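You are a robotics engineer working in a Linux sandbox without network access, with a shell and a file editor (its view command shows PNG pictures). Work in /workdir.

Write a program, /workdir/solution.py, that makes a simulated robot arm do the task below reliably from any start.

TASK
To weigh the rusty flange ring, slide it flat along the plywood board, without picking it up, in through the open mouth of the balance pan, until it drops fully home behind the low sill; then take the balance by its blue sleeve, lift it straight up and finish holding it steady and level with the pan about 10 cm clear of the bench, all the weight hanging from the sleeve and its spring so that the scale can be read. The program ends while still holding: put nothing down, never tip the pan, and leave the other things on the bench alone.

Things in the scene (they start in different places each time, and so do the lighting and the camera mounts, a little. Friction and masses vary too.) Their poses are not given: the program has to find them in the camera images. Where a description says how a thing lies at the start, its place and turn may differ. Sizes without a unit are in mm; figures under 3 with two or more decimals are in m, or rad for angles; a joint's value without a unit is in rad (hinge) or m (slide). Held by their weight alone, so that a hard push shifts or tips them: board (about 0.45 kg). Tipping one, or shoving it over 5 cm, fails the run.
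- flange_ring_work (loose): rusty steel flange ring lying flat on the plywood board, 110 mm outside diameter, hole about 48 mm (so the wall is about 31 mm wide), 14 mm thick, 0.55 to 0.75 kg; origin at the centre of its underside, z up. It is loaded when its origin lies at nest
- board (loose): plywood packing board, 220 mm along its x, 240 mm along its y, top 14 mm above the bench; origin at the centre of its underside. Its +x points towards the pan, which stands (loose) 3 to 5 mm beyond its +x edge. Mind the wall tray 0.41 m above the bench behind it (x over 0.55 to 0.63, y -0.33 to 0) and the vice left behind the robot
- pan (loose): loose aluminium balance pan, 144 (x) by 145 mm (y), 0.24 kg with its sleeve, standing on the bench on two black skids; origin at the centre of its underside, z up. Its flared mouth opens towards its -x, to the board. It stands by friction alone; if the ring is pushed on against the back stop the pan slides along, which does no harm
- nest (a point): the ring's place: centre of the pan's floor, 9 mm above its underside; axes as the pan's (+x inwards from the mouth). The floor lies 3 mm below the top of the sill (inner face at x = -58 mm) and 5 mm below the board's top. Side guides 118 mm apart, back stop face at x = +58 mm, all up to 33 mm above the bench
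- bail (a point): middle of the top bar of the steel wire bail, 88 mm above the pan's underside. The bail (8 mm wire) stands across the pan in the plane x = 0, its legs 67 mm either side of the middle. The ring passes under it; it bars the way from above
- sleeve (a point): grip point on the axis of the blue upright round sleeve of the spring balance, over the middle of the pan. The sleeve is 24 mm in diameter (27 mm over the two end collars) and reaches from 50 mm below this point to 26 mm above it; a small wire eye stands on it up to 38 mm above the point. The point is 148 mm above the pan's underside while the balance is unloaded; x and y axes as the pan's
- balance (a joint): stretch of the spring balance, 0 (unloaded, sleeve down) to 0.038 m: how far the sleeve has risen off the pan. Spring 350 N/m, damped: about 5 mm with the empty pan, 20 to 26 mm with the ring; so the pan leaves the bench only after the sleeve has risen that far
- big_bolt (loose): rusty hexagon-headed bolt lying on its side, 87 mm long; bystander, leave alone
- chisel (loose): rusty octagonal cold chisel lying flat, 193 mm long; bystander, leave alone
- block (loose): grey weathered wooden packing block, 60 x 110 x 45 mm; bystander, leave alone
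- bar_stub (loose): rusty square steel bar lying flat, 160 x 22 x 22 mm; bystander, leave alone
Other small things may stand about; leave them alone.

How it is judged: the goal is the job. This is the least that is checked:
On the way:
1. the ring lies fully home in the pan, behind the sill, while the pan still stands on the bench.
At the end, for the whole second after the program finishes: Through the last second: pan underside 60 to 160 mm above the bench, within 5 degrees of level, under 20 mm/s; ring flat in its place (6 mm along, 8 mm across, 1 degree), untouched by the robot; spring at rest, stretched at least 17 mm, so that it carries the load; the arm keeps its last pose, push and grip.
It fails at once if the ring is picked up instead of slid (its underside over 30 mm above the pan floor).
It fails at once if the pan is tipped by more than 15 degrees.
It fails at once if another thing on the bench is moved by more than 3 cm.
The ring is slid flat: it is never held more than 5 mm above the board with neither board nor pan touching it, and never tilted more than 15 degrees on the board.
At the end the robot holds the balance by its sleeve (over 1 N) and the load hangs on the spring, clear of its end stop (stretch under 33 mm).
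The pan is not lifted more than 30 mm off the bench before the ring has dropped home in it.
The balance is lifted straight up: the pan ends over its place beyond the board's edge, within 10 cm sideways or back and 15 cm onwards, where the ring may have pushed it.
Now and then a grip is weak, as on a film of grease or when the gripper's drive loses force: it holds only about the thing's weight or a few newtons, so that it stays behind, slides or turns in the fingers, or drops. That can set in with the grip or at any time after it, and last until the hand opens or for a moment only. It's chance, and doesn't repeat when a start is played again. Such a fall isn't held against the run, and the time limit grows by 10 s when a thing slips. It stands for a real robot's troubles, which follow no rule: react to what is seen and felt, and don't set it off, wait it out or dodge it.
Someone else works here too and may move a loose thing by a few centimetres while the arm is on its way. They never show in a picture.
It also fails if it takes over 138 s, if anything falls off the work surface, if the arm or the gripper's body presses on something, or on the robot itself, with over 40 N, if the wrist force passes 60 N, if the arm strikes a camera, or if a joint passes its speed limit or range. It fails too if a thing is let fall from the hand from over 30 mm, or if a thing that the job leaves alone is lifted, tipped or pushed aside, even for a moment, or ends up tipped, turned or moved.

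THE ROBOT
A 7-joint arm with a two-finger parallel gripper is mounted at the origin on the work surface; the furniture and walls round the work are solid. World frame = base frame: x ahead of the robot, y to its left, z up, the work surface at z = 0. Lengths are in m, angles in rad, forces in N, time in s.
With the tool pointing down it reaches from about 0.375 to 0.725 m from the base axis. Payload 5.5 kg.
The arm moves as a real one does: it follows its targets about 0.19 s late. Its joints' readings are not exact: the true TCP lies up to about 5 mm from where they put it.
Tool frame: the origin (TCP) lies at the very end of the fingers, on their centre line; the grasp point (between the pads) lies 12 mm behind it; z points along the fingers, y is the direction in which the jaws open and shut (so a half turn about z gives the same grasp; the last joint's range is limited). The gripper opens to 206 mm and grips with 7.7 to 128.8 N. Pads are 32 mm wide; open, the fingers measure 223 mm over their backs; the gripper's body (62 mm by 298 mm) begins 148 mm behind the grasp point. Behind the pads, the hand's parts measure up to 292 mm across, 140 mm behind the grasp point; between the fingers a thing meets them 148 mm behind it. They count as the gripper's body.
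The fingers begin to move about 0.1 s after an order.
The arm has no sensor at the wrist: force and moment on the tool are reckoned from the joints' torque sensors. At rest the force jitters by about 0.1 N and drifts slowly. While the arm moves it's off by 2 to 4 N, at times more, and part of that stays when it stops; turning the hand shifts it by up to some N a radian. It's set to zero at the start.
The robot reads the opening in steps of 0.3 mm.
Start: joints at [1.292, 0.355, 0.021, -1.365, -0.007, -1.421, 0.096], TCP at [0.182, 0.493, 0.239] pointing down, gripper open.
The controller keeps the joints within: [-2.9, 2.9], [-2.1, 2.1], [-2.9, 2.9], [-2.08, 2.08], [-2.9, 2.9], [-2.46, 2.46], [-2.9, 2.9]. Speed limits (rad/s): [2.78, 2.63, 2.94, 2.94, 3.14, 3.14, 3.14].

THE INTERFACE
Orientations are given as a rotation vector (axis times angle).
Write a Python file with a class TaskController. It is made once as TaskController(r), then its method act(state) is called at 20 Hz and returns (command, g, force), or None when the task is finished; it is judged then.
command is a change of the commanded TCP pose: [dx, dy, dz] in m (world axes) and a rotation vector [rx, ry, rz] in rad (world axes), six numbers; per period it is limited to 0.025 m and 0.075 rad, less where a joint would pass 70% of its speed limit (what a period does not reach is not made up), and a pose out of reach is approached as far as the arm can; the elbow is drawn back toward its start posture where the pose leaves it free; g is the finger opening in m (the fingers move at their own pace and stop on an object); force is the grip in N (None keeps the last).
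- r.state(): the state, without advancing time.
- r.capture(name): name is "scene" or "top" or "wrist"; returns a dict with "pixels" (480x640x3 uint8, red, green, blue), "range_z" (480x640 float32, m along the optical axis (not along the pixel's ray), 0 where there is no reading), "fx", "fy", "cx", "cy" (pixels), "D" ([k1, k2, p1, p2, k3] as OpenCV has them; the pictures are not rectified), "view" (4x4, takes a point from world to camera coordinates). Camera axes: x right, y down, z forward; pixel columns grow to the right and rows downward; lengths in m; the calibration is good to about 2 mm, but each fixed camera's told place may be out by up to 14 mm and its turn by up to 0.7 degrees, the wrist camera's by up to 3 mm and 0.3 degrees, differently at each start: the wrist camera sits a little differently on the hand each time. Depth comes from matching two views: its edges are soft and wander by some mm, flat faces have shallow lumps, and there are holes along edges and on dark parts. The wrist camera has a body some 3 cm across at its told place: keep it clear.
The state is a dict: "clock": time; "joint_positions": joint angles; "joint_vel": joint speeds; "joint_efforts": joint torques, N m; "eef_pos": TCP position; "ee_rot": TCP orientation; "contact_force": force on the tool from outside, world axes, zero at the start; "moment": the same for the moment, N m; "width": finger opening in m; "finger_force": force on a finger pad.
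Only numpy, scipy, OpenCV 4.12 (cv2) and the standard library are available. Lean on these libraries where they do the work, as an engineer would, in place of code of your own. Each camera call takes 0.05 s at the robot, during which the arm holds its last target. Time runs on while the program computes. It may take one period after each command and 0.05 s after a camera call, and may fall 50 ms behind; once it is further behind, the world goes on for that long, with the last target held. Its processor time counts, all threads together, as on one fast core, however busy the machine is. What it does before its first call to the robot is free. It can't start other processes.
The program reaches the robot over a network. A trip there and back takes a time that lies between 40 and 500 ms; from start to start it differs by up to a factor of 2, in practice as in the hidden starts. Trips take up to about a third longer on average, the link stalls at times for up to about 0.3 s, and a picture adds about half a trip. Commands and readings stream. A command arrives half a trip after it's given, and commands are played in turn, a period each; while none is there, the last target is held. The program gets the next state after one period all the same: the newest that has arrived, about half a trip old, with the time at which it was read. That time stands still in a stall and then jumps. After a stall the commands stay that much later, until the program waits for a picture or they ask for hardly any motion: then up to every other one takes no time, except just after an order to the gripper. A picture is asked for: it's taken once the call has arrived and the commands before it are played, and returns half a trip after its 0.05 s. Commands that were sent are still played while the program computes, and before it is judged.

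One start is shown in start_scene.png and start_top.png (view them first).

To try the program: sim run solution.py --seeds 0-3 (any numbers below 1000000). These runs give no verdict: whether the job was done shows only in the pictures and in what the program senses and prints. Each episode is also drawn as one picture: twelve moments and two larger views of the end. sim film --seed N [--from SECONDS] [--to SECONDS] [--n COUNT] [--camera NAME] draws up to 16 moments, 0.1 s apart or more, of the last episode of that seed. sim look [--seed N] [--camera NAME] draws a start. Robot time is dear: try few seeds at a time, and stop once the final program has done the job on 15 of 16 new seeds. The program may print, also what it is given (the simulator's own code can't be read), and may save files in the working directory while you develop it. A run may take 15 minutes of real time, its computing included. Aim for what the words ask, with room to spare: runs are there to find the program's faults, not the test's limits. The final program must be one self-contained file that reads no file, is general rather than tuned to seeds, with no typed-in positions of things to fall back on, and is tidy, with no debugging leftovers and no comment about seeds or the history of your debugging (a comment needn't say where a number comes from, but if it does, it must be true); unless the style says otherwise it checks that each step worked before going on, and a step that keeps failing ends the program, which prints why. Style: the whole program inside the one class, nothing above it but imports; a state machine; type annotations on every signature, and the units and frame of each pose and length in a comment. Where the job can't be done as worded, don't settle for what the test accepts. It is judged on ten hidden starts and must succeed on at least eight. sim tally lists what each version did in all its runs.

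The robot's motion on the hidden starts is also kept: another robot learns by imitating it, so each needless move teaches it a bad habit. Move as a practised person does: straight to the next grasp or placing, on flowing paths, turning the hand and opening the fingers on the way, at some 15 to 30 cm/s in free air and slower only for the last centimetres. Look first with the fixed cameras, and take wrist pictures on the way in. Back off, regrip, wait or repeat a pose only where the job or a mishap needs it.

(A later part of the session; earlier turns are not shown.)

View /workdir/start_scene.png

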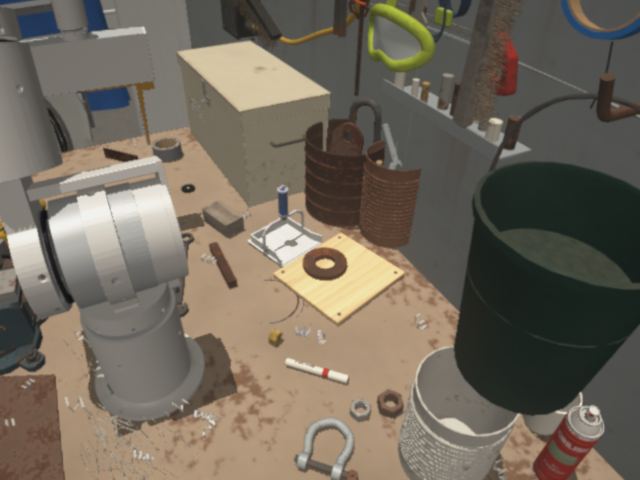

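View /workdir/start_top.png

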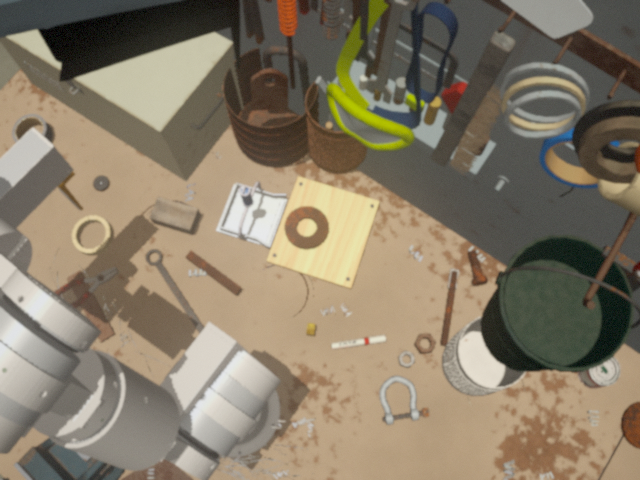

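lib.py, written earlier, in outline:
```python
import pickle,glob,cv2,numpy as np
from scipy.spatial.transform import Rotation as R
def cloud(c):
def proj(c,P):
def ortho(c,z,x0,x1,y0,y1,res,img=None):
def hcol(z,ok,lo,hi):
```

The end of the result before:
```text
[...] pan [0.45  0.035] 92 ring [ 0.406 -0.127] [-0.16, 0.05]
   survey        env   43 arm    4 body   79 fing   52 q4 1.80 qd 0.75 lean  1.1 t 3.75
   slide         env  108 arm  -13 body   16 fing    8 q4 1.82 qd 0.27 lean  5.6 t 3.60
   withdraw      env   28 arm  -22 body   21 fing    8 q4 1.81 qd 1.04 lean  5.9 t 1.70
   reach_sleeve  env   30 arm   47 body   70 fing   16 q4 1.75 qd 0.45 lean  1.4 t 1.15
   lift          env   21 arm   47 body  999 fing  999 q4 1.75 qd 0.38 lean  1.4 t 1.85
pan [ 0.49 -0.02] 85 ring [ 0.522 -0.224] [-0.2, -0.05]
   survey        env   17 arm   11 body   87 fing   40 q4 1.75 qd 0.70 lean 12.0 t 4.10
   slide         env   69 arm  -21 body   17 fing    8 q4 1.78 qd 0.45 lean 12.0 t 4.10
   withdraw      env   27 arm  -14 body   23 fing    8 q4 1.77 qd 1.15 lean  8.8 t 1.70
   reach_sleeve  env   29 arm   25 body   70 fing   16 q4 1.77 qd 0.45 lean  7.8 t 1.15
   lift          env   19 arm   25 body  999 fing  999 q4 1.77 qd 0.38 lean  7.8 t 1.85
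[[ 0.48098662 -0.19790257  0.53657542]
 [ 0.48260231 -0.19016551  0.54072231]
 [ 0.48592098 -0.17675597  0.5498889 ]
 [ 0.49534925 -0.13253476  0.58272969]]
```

```bash
cd /workdir; mkdir -p logs; cat > wrap.txt <<'E'


import pickle, time, os
_Base = TaskController
class _Tap:
    def __init__(s, r, o): s.r=r; s.o=o
    def state(s): return s.r.state()
    def capture(s, n):
        c=s.r.capture(n); s.o.pics.append(dict(c,name=n,mode=s.o.state,pose=s.o.pose.copy(),state=s.r.state())); return c
class TaskController(_Base):
    def __init__(s, r):
        s.pics=[]; s.log=[]; super().__init__(_Tap(r,s))
    def _find_roughly(s,c):
        ok=super()._find_roughly(c); print('  rough',c,ok,s.pan.round(4),s.ring.round(4)); return ok
    def _mount_error(s,a,b):
        s.me=super()._mount_error(a,b); return s.me
    def _measure(s,c):
        t=super()._measure(c)
        print('  %.1f %s pan'%(s.reading['clock'],s.state),s.pan.round(4),'ring',s.ring.round(4),'rel',(s._to_pan(s.ring)*1e3).round(1),'bench %.1f'%(s.bench*1e3),'mount',(s.me*1e3).round(1), None if t is None else 'slope %.2f top %.1f'%(np.degrees(s._slope(t)),np.median(t[:,2])*1e3)); return t
    def _wrist_cloud(s):
        c,z=super()._wrist_cloud()
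        if s.state=='check_hold': h=s._hanging_pan(c); print('  hold: slip %.1f h %.1f tilt %.2f w %.1f f %.1f'%((z+s.GRIP_DEPTH)*1e3,h[0]*1e3,np.degrees(h[1]),s.reading['width']*1e3,s.reading['finger_force']),(s.me*1e3).round(1))
        return c,z
    def act(s, st):
        o=super().act(st); s.log.append(dict(st,pose=s.pose.copy(),mode=s.state,pan=s.pan.copy(),bench=s.bench))
        if o is None:
            f='/workdir/logs/%d_%d.pkl'%(time.time()%100000,os.getpid()); pickle.dump((s.log,s.pics),open(f,'wb')); print('  log',f)
        return o
E
cat > go.sh <<'E'
cat solution.py wrap.txt > logged.py; sim run logged.py --seeds $1
E
sh go.sh 0
```

```text
seed 0: ran (16.46 s, 0.35 s of it while the program computed)
  peaks (forces smoothed over 0.04 s; joint_speed as a share of its limit): {'wrist_N': 21.69, 'joint_speed': 0.2}
  printed:
      rough scene True [0.4757 0.0692 1.3137] [ 0.435 -0.099]
      4.4 look_at_ring pan [0.4723 0.076  1.3489] ring [ 0.4366 -0.0972] rel [-176.9   -3.3] bench -0.8 mount [-1.3  1.2 -0.8] slope 0.09 top 28.4
      10.3 look_at_pan pan [0.4734 0.0747 1.3101] ring [0.4781 0.0776] rel [ 4.  -3.8] bench -0.9 mount [-1.3  1.2 -1. ] slope 0.08 top 23.4
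      hold: slip 2.6 h 97.5 tilt 0.50 w 23.3 f 30.0 [-1.3  0.  -1. ]
    holding the balance, the pan 98 mm above the bench
      log /workdir/logs/22300_1763.pkl
seed 0 drawn, picture: /workdir/pics/film_8_0.png
1 run
```

View /workdir/pics/film_8_0.png

```bash
cd /workdir; cat > tr.py <<'E'
from lib import *
import sys,solution
log,pics=pickle.load(open(sys.argv[1],'rb')); t=solution.TaskController(None)
a,b,k=float(sys.argv[2]),float(sys.argv[3]),int(sys.argv[4])
for l in log[::k]:
    if a<l['clock']<b:
        t.pan=l['pan']; r=R.from_rotvec(l['ee_rot']); w=l['width']
        low=min((l['eef_pos']+r.apply([x,w/2+.0085,0]))[2] for x in(-.016,.016))-l['bench']
        pad=l['eef_pos']+r.apply([0,w/2,0]); f=l['contact_force']; fp=R.from_euler('z',-t.pan[2]).apply(f)
        print('%.2f %-12s'%(l['clock'],l['mode']),'cmd',(np.r_[t._to_pan(l['pose'][:2]),l['pose'][2]]*1e3).round(1),'tcp',(np.r_[t._to_pan(l['eef_pos'][:2]),l['eef_pos'][2]]*1e3).round(1),'ringx %.1f low %.1f w %.1f ff %.1f'%(t._to_pan(pad[:2])[0]*1e3+55,low*1e3,w*1e3,l['finger_force']),'F',fp.round(1))
ims=[c['pixels'][...,::-1] for c in pics if c['name']=='wrist']; ims+=[ims[0]*0]*(-len(ims)%3)
cv2.imwrite('pics/w.png',np.vstack([np.hstack(ims[i:i+3]) for i in range(0,len(ims),3)]))
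E
python3 tr.py logs/22300_1763.pkl 4 17 2
```

View /workdir/pics/w.png

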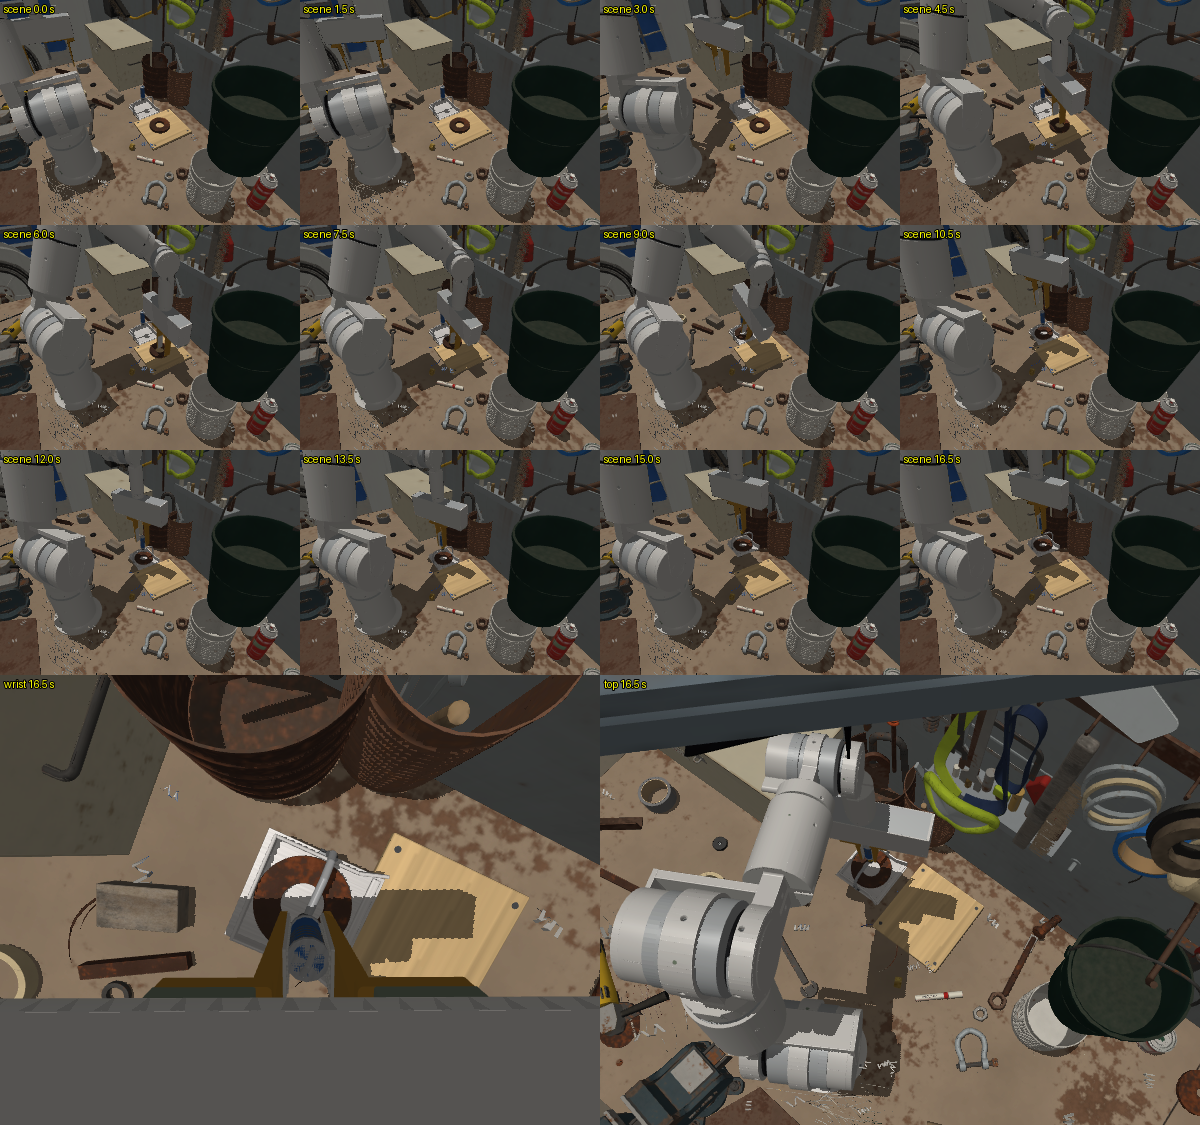

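```text
4.17 look_at_ring cmd [-192.8   13.3   76.1] tcp [-157.6   14.6  158.7] ringx -131.5 low 156.9 w 57.9 ff 0.0 F [-3.4 -6.   0.4]
4.24 look_at_ring cmd [-193.    13.3   75. ] tcp [-170.8   14.6  142.9] ringx -144.7 low 140.8 w 57.9 ff 0.0 F [-6.1 -7.5  0.7]
4.32 look_at_ring cmd [-193.    13.3   75. ] tcp [-180.3   14.8  127.4] ringx -154.2 low 125.2 w 57.9 ff 0.0 F [-5.6 -6.5 -1.9]
5.08 withdraw     cmd [-199.3   13.9   73.4] tcp [-197.2   14.3   76.4] ringx -171.0 low 74.1 w 57.9 ff 0.0 F [-6.7 -5.3 -0.1]
5.17 withdraw     cmd [-202.2   10.1   68.4] tcp [-197.3   14.6   76. ] ringx -171.2 low 73.7 w 57.9 ff 0.0 F [-7.  -5.   0.1]
5.28 withdraw     cmd [-206.7    4.    59.8] tcp [-197.4   14.9   75.6] ringx -171.3 low 73.3 w 57.9 ff 0.0 F [-6.7 -5.3  0.1]
5.33 withdraw     cmd [-211.2   -2.    48.9] tcp [-197.5   15.    75.5] ringx -171.3 low 73.3 w 57.9 ff 0.0 F [-6.6 -5.2  0.1]
5.49 withdraw     cmd [-211.7   -3.1   39.9] tcp [-197.4   14.8   75.2] ringx -171.3 low 72.9 w 57.9 ff 0.0 F [-6.7 -5.3  0.5]
5.59 withdraw     cmd [-211.6   -3.2   35.1] tcp [-197.9   14.4   73.2] ringx -171.7 low 71.0 w 57.9 ff 0.0 F [-6.  -4.5  0.9]
5.67 withdraw     cmd [-211.4   -3.2   31.1] tcp [-200.3   13.9   68.9] ringx -174.2 low 67.1 w 57.9 ff 0.0 F [-5.8 -4.3  0.7]
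5.78 withdraw     cmd [-211.3   -3.2   27.1] tcp [-204.9    7.9   60.8] ringx -178.8 low 59.4 w 57.9 ff 0.0 F [-5.4 -4.7  0.4]
5.88 withdraw     cmd [-211.1   -3.3   23.2] tcp [-208.7    0.6   52.1] ringx -182.6 low 51.1 w 57.9 ff 0.0 F [-4.8 -7.  -0.3]
5.98 withdraw     cmd [-211.    -3.3   19.2] tcp [-210.6   -3.7   42.4] ringx -184.5 low 41.7 w 57.9 ff 0.0 F [-5.3 -6.1 -0.7]
6.08 withdraw     cmd [-210.9   -3.3   16.8] tcp [-211.1   -5.4   37.5] ringx -185.1 low 36.8 w 57.9 ff 0.0 F [-4.4 -6.3 -1. ]
6.17 withdraw     cmd [-208.4   -3.1   16.7] tcp [-211.2   -4.9   34.4] ringx -185.1 low 33.7 w 57.9 ff 0.0 F [-4.4 -6.4 -0.7]
6.25 withdraw     cmd [-201.1   -2.5   16.6] tcp [-211.    -3.9   31.5] ringx -185.0 low 30.8 w 57.9 ff 0.0 F [-4.9 -6.5 -0.8]
6.38 withdraw     cmd [-190.9   -1.7   17. ] tcp [-211.    -4.    26.7] ringx -184.9 low 26.0 w 57.9 ff 0.0 F [-4.5 -7.  -0.2]
6.47 withdraw     cmd [-180.5   -1.    17.4] tcp [-211.1   -4.    22.9] ringx -185.0 low 22.3 w 57.9 ff 0.0 F [-4.2 -6.6  0.2]
6.58 withdraw     cmd [-170.1   -0.5   17.8] tcp [-211.    -3.2   19. ] ringx -184.8 low 18.4 w 57.6 ff 0.0 F [-4.8 -6.5 -0.4]
6.69 withdraw     cmd [-159.7   -0.    18.2] tcp [-210.    -2.6   17.3] ringx -181.0 low 16.8 w 52.1 ff 0.0 F [-4.5 -6.4 -0.3]
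6.78 withdraw     cmd [-149.3    0.3   18.6] tcp [-207.7   -2.3   16.8] ringx -174.7 low 16.4 w 44.0 ff 1.7 F [-11.1  -5.2   3.5]
6.84 withdraw     cmd [-138.9    0.4   19.1] tcp [-204.5   -2.3   16.3] ringx -170.8 low 15.8 w 42.7 ff 1.7 F [-9.9 -5.2  1.5]
6.93 withdraw     cmd [-129.2    0.5   19.6] tcp [-195.1   -2.9   15.4] ringx -161.1 low 14.7 w 42.1 ff 1.4 F [-8.3 -5.7  1.8]
7.09 withdraw     cmd [-120.     0.5   20.3] tcp [-175.9   -1.6   16.5] ringx -141.9 low 15.1 w 42.1 ff 0.8 F [-6.9 -4.5 -2.9]
7.19 withdraw     cmd [-110.9    0.5   21. ] tcp [-164.9   -1.    17.7] ringx -130.9 low 15.9 w 42.1 ff 0.8 F [-6.5 -5.6 -2.5]
7.28 withdraw     cmd [-101.7    0.5   21.7] tcp [-156.2   -0.5   18.5] ringx -122.2 low 16.3 w 42.1 ff 0.8 F [-6.7 -6.7 -3.2]
7.36 withdraw     cmd [-92.6   0.5  22.4] tcp [-147.5   -0.1   19. ] ringx -113.5 low 16.5 w 42.1 ff 0.9 F [-8.  -6.3 -3.6]
7.47 withdraw     cmd [-83.4   0.5  23.1] tcp [-135.2    0.4   19.5] ringx -101.1 low 16.5 w 42.1 ff 1.1 F [-8.2 -7.9 -4.1]
7.53 withdraw     cmd [-73.8   0.5  23.7] tcp [-127.1    0.7   19.9] ringx -92.9 low 16.4 w 42.1 ff 0.9 F [-6.3 -8.  -2.2]
7.67 withdraw     cmd [-64.1   0.5  24.3] tcp [-114.1    0.6   20.9] ringx -79.8 low 16.5 w 42.1 ff 0.9 F [-6.4 -7.1 -1.8]
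7.79 withdraw     cmd [-54.5   0.5  24.9] tcp [-105.4    0.4   21.8] ringx -71.0 low 16.5 w 42.1 ff 1.0 F [-6.4 -7.4 -1. ]
7.88 withdraw     cmd [-46.8   0.5  25.3] tcp [-98.6   0.3  22.3] ringx -64.2 low 16.5 w 42.1 ff 0.9 F [-7.3 -7.7  0.7]
7.98 withdraw     cmd [-42.6   0.5  24.5] tcp [-88.8   0.3  23. ] ringx -54.2 low 16.5 w 42.1 ff 0.6 F [-7.1 -7.2 -2.1]
8.08 withdraw     cmd [-38.6   0.5  23.7] tcp [-79.4   0.5  23.5] ringx -44.7 low 16.4 w 42.1 ff 0.7 F [-6.1 -7.5 -2.2]
8.18 withdraw     cmd [-34.7   0.5  23.5] tcp [-70.5   0.6  24.1] ringx -35.7 low 16.4 w 42.1 ff 0.7 F [-6.7 -6.5 -2. ]
8.28 withdraw     cmd [-30.9   0.5  23.5] tcp [-59.9   0.4  25. ] ringx -24.9 low 16.6 w 42.1 ff 0.6 F [-7.2 -5.7 -0.8]
8.38 withdraw     cmd [-30.3   0.5  23.5] tcp [-51.3   0.1  25.8] ringx -16.2 low 16.9 w 42.1 ff 0.4 F [-7.2 -5.2  0. ]
8.48 withdraw     cmd [-30.3   0.5  23.5] tcp [-45.5   0.3  26.1] ringx -10.3 low 16.9 w 42.1 ff 0.5 F [-7.7 -6.6 -0.6]
8.57 look_at_pan  cmd [-31.4   0.5  25.7] tcp [-42.4   1.2  26.1] ringx -7.1 low 16.8 w 42.1 ff 0.6 F [-7.9 -6.5  0.1]
8.67 look_at_pan  cmd [-34.7   0.5  32.3] tcp [-39.7   1.   25.8] ringx -4.5 low 16.4 w 42.1 ff 0.7 F [-8.8 -5.2  1.3]
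8.79 look_at_pan  cmd [-39.8   0.5  43.4] tcp [-34.2   0.2  25.3] ringx 1.0 low 16.0 w 42.1 ff 0.7 F [-8.  -6.2  1.3]
8.88 look_at_pan  cmd [-45.9   0.4  58.8] tcp [-31.2   0.3  25.2] ringx 4.0 low 15.8 w 42.1 ff 0.6 F [-7.  -5.9  1. ]
8.97 look_at_pan  cmd [-52.4   0.2  78.1] tcp [-29.9   0.3  25. ] ringx 5.3 low 15.6 w 42.1 ff 1.1 F [-8.5 -5.7  2.1]
9.05 look_at_pan  cmd [-58.6  -0.  100.4] tcp [-29.8   0.3  24.9] ringx 5.4 low 15.5 w 42.1 ff 1.1 F [-9.2 -6.2  1.9]
9.17 look_at_pan  cmd [-63.7  -0.3 122.6] tcp [-29.7   0.2  25.6] ringx 5.5 low 16.2 w 42.1 ff 1.3 F [-8.5 -7.4 -3.8]
9.28 look_at_pan  cmd [-67.8  -0.6 143.8] tcp [-30.8   4.5  32.3] ringx 4.4 low 23.0 w 42.1 ff 0.0 F [-3.4 -5.4 -0.7]
9.38 look_at_pan  cmd [-70.   -0.9 164.6] tcp [-39.5   5.7  46.3] ringx -4.4 low 37.2 w 42.1 ff 0.0 F [-3.8 -6.  -3.1]
9.45 look_at_pan  cmd [-67.4  -1.2 185. ] tcp [-45.8   3.7  58.1] ringx -10.7 low 49.2 w 42.1 ff 0.0 F [-5.8 -5.1 -2.3]
9.59 look_at_pan  cmd [-56.2  -1.5 202.3] tcp [-55.6   1.4  86.7] ringx -20.7 low 78.6 w 42.1 ff 0.0 F [-5.6 -5.4 -1.5]
9.69 look_at_pan  cmd [-38.4  -1.7 210.8] tcp [-60.6   0.7 108.5] ringx -25.9 low 101.3 w 42.1 ff 0.0 F [-6.9 -6.2 -1.5]
9.77 look_at_pan  cmd [-21.5  -1.7 212.8] tcp [-64.2   0.1 124.9] ringx -29.5 low 118.5 w 42.1 ff 0.0 F [-5.5 -5.3 -0.9]
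9.88 look_at_pan  cmd [ -9.1  -1.8 212.4] tcp [-70.2  -0.6 148. ] ringx -35.5 low 143.0 w 42.1 ff 0.0 F [-5.4 -6.2 -0.2]
9.97 look_at_pan  cmd [ -1.7  -1.8 211.6] tcp [-71.9  -0.9 168.7] ringx -37.6 low 165.0 w 43.2 ff 0.0 F [-7.5 -5.3  0.4]
10.09 look_at_pan  cmd [  0.8  -1.8 211.2] tcp [-64.9  -1.8 190.9] ringx -31.8 low 188.7 w 46.3 ff 0.0 F [-4.1 -4.9  0.9]
10.18 look_at_pan  cmd [  0.8  -1.8 211.2] tcp [-51.8  -2.6 204. ] ringx -20.0 low 202.6 w 49.6 ff 0.0 F [-3.7 -6.1  0.9]
10.29 grip         cmd [  1.7  -0.5 210.7] tcp [-31.9  -2.5 211.7] ringx -1.2 low 211.2 w 53.5 ff 0.0 F [-3.5 -6.  -0.6]
10.92 grip         cmd [  1.5  -0.9 206.1] tcp [  2.2  -0.2 211.6] ringx 31.1 low 211.7 w 57.9 ff 0.0 F [-2.9 -5.2  0.8]
11.07 grip         cmd [  1.3  -1.2 196.7] tcp [  2.7  -0.2 211.7] ringx 31.6 low 211.8 w 57.9 ff 0.0 F [-3.  -4.9  0.3]
11.15 grip         cmd [  1.1  -1.4 182.6] tcp [  2.8  -0.2 211.7] ringx 31.8 low 211.8 w 57.9 ff 0.0 F [-3.1 -5.   0.1]
11.26 grip         cmd [  1.   -1.6 165.3] tcp [  3.   -0.1 211.7] ringx 32.0 low 211.8 w 57.9 ff 0.0 F [-3.2 -4.8  0.3]
11.36 grip         cmd [  0.9  -1.7 147.9] tcp [  2.3  -0.1 211.3] ringx 31.3 low 211.4 w 57.9 ff 0.0 F [-2.7 -4.4  0.1]
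11.45 grip         cmd [  0.9  -1.8 130.6] tcp [  2.2  -1.8 209.5] ringx 31.1 low 209.6 w 57.9 ff 0.0 F [-2.5 -4.3  1.4]
11.57 grip         cmd [  0.9  -1.8 117. ] tcp [  1.8  -3.6 199.3] ringx 30.8 low 199.4 w 57.9 ff 0.0 F [-1.5 -5.5  1.3]
11.68 grip         cmd [  0.9  -1.8 108. ] tcp [  0.4  -2.4 186.7] ringx 29.3 low 186.9 w 57.9 ff 0.0 F [-2.7 -4.8  1.2]
11.76 grip         cmd [  0.9  -1.8 103.3] tcp [ -0.3  -2.5 174.2] ringx 28.7 low 174.4 w 57.9 ff 0.0 F [-3.  -5.3  1.9]
11.85 grip         cmd [ 0.9 -1.8 99.4] tcp [ -0.5  -2.4 158.9] ringx 28.4 low 159.1 w 57.9 ff 0.0 F [-2.7 -6.2  0.1]
11.97 grip         cmd [ 0.9 -1.8 97.1] tcp [ -0.8  -1.8 137.5] ringx 28.1 low 137.8 w 57.9 ff 0.0 F [-2.4 -6.8 -0.6]
12.07 grip         cmd [ 0.9 -1.8 97.1] tcp [ -1.3  -0.9 123.6] ringx 27.7 low 123.9 w 57.9 ff 0.0 F [-2.9 -6.6 -1.6]
12.14 grip         cmd [ 0.9 -1.8 97.1] tcp [ -1.5  -0.4 114.7] ringx 27.5 low 115.0 w 57.9 ff 0.0 F [-2.9 -6.1 -0.9]
12.23 grip         cmd [ 0.9 -1.8 97.1] tcp [ -0.7  -0.5 107.6] ringx 28.2 low 107.8 w 57.9 ff 0.0 F [-2.4 -5.4 -0.9]
12.38 grip         cmd [ 0.9 -1.8 97.1] tcp [  0.9  -2.3 102. ] ringx 29.8 low 102.1 w 57.9 ff 0.0 F [-1.9 -4.1  0.8]
12.43 grip         cmd [ 0.9 -1.8 97.1] tcp [  1.2  -2.5 100.4] ringx 30.1 low 100.5 w 57.9 ff 0.0 F [-1.9 -4.3  0.1]
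12.53 grip         cmd [ 0.9 -1.8 97.1] tcp [ 1.1 -2.2 98.7] ringx 36.3 low 98.8 w 44.0 ff 0.0 F [-2.1 -4.9  0.1]
12.67 check_hold   cmd [ 0.9 -1.8 98.3] tcp [ 1.2 -2.1 98.1] ringx 45.7 low 98.2 w 23.3 ff 30.0 F [-1.4 -4.1 10.1]
12.72 check_hold   cmd [  0.9  -1.8 101.9] tcp [ 1.2 -2.1 98.1] ringx 45.7 low 98.1 w 23.3 ff 30.0 F [-0.8 -4.4 11.3]
12.85 check_hold   cmd [  0.9  -1.8 107.9] tcp [ 1.2 -2.1 98. ] ringx 45.7 low 98.1 w 23.3 ff 30.0 F [ 0.1 -5.6 15.4]
12.96 check_hold   cmd [  0.9  -1.8 116.3] tcp [ 1.1 -2.1 98. ] ringx 45.7 low 98.0 w 23.3 ff 30.0 F [ 1.  -6.8 20.4]
13.07 check_hold   cmd [  0.9  -1.8 127.1] tcp [ 1.1 -2.  98. ] ringx 45.6 low 98.0 w 23.3 ff 30.0 F [ 2.3 -9.  21.2]
13.17 check_hold   cmd [  0.9  -1.8 140.3] tcp [ 1.2 -2.1 98.2] ringx 45.7 low 98.2 w 23.3 ff 30.0 F [-0.7 -7.   1.7]
13.23 check_hold   cmd [  0.9  -1.8 154.9] tcp [ 1.1 -2.  98.5] ringx 45.6 low 98.5 w 23.3 ff 30.0 F [-0.1 -8.3 -0.6]
13.38 check_hold   cmd [  0.9  -1.8 169.6] tcp [ -0.1   0.2 102.7] ringx 44.5 low 102.9 w 23.3 ff 30.0 F [-1.9 -5.7 -5.2]
13.47 check_hold   cmd [  0.9  -1.8 183.9] tcp [  0.1   0.1 110. ] ringx 44.6 low 110.2 w 23.3 ff 30.0 F [-3.  -2.2 -8.5]
13.57 check_hold   cmd [  0.9  -1.8 195.8] tcp [  0.9  -0.6 122.3] ringx 45.4 low 122.4 w 23.3 ff 30.0 F [ -2.7  -4.3 -12.1]
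13.63 check_hold   cmd [  0.9  -1.8 205.4] tcp [  1.3  -0.7 129.8] ringx 45.8 low 129.9 w 23.3 ff 30.0 F [ -4.2  -4.8 -12.7]
13.77 check_hold   cmd [  0.9  -1.8 212.6] tcp [  2.2  -1.  148.4] ringx 46.7 low 148.4 w 23.3 ff 30.0 F [ -2.6  -6.2 -11.8]
13.86 check_hold   cmd [  0.9  -1.8 217.4] tcp [  2.6  -1.  161.7] ringx 47.1 low 161.7 w 23.3 ff 30.0 F [-2.4 -5.1 -9.7]
13.97 check_hold   cmd [  0.9  -1.8 219.8] tcp [  3.   -1.  177.2] ringx 47.5 low 177.2 w 23.3 ff 30.0 F [-2.2 -2.8 -9.6]
14.05 check_hold   cmd [  0.9  -1.8 220.1] tcp [  3.3  -1.  188.2] ringx 47.9 low 188.1 w 23.3 ff 30.0 F [-1.3 -3.9 -9.8]
14.17 check_hold   cmd [  0.9  -1.8 220.1] tcp [  2.8  -1.4 201.1] ringx 47.3 low 201.0 w 23.3 ff 30.0 F [-1.4 -4.1 -9.1]
14.26 check_hold   cmd [  0.9  -1.8 220.1] tcp [  2.1  -1.6 208.8] ringx 46.6 low 208.8 w 23.3 ff 30.0 F [-2.6 -3.9 -9.2]
14.37 check_hold   cmd [  0.9  -1.8 220.1] tcp [  2.9  -1.2 214.9] ringx 47.4 low 215.0 w 23.3 ff 30.0 F [-2.1 -4.  -9.7]
14.46 done         cmd [  0.9  -1.8 220.1] tcp [  2.9  -1.3 218. ] ringx 47.4 low 218.1 w 23.3 ff 30.0 F [-3.  -4.6 -9.8]
```

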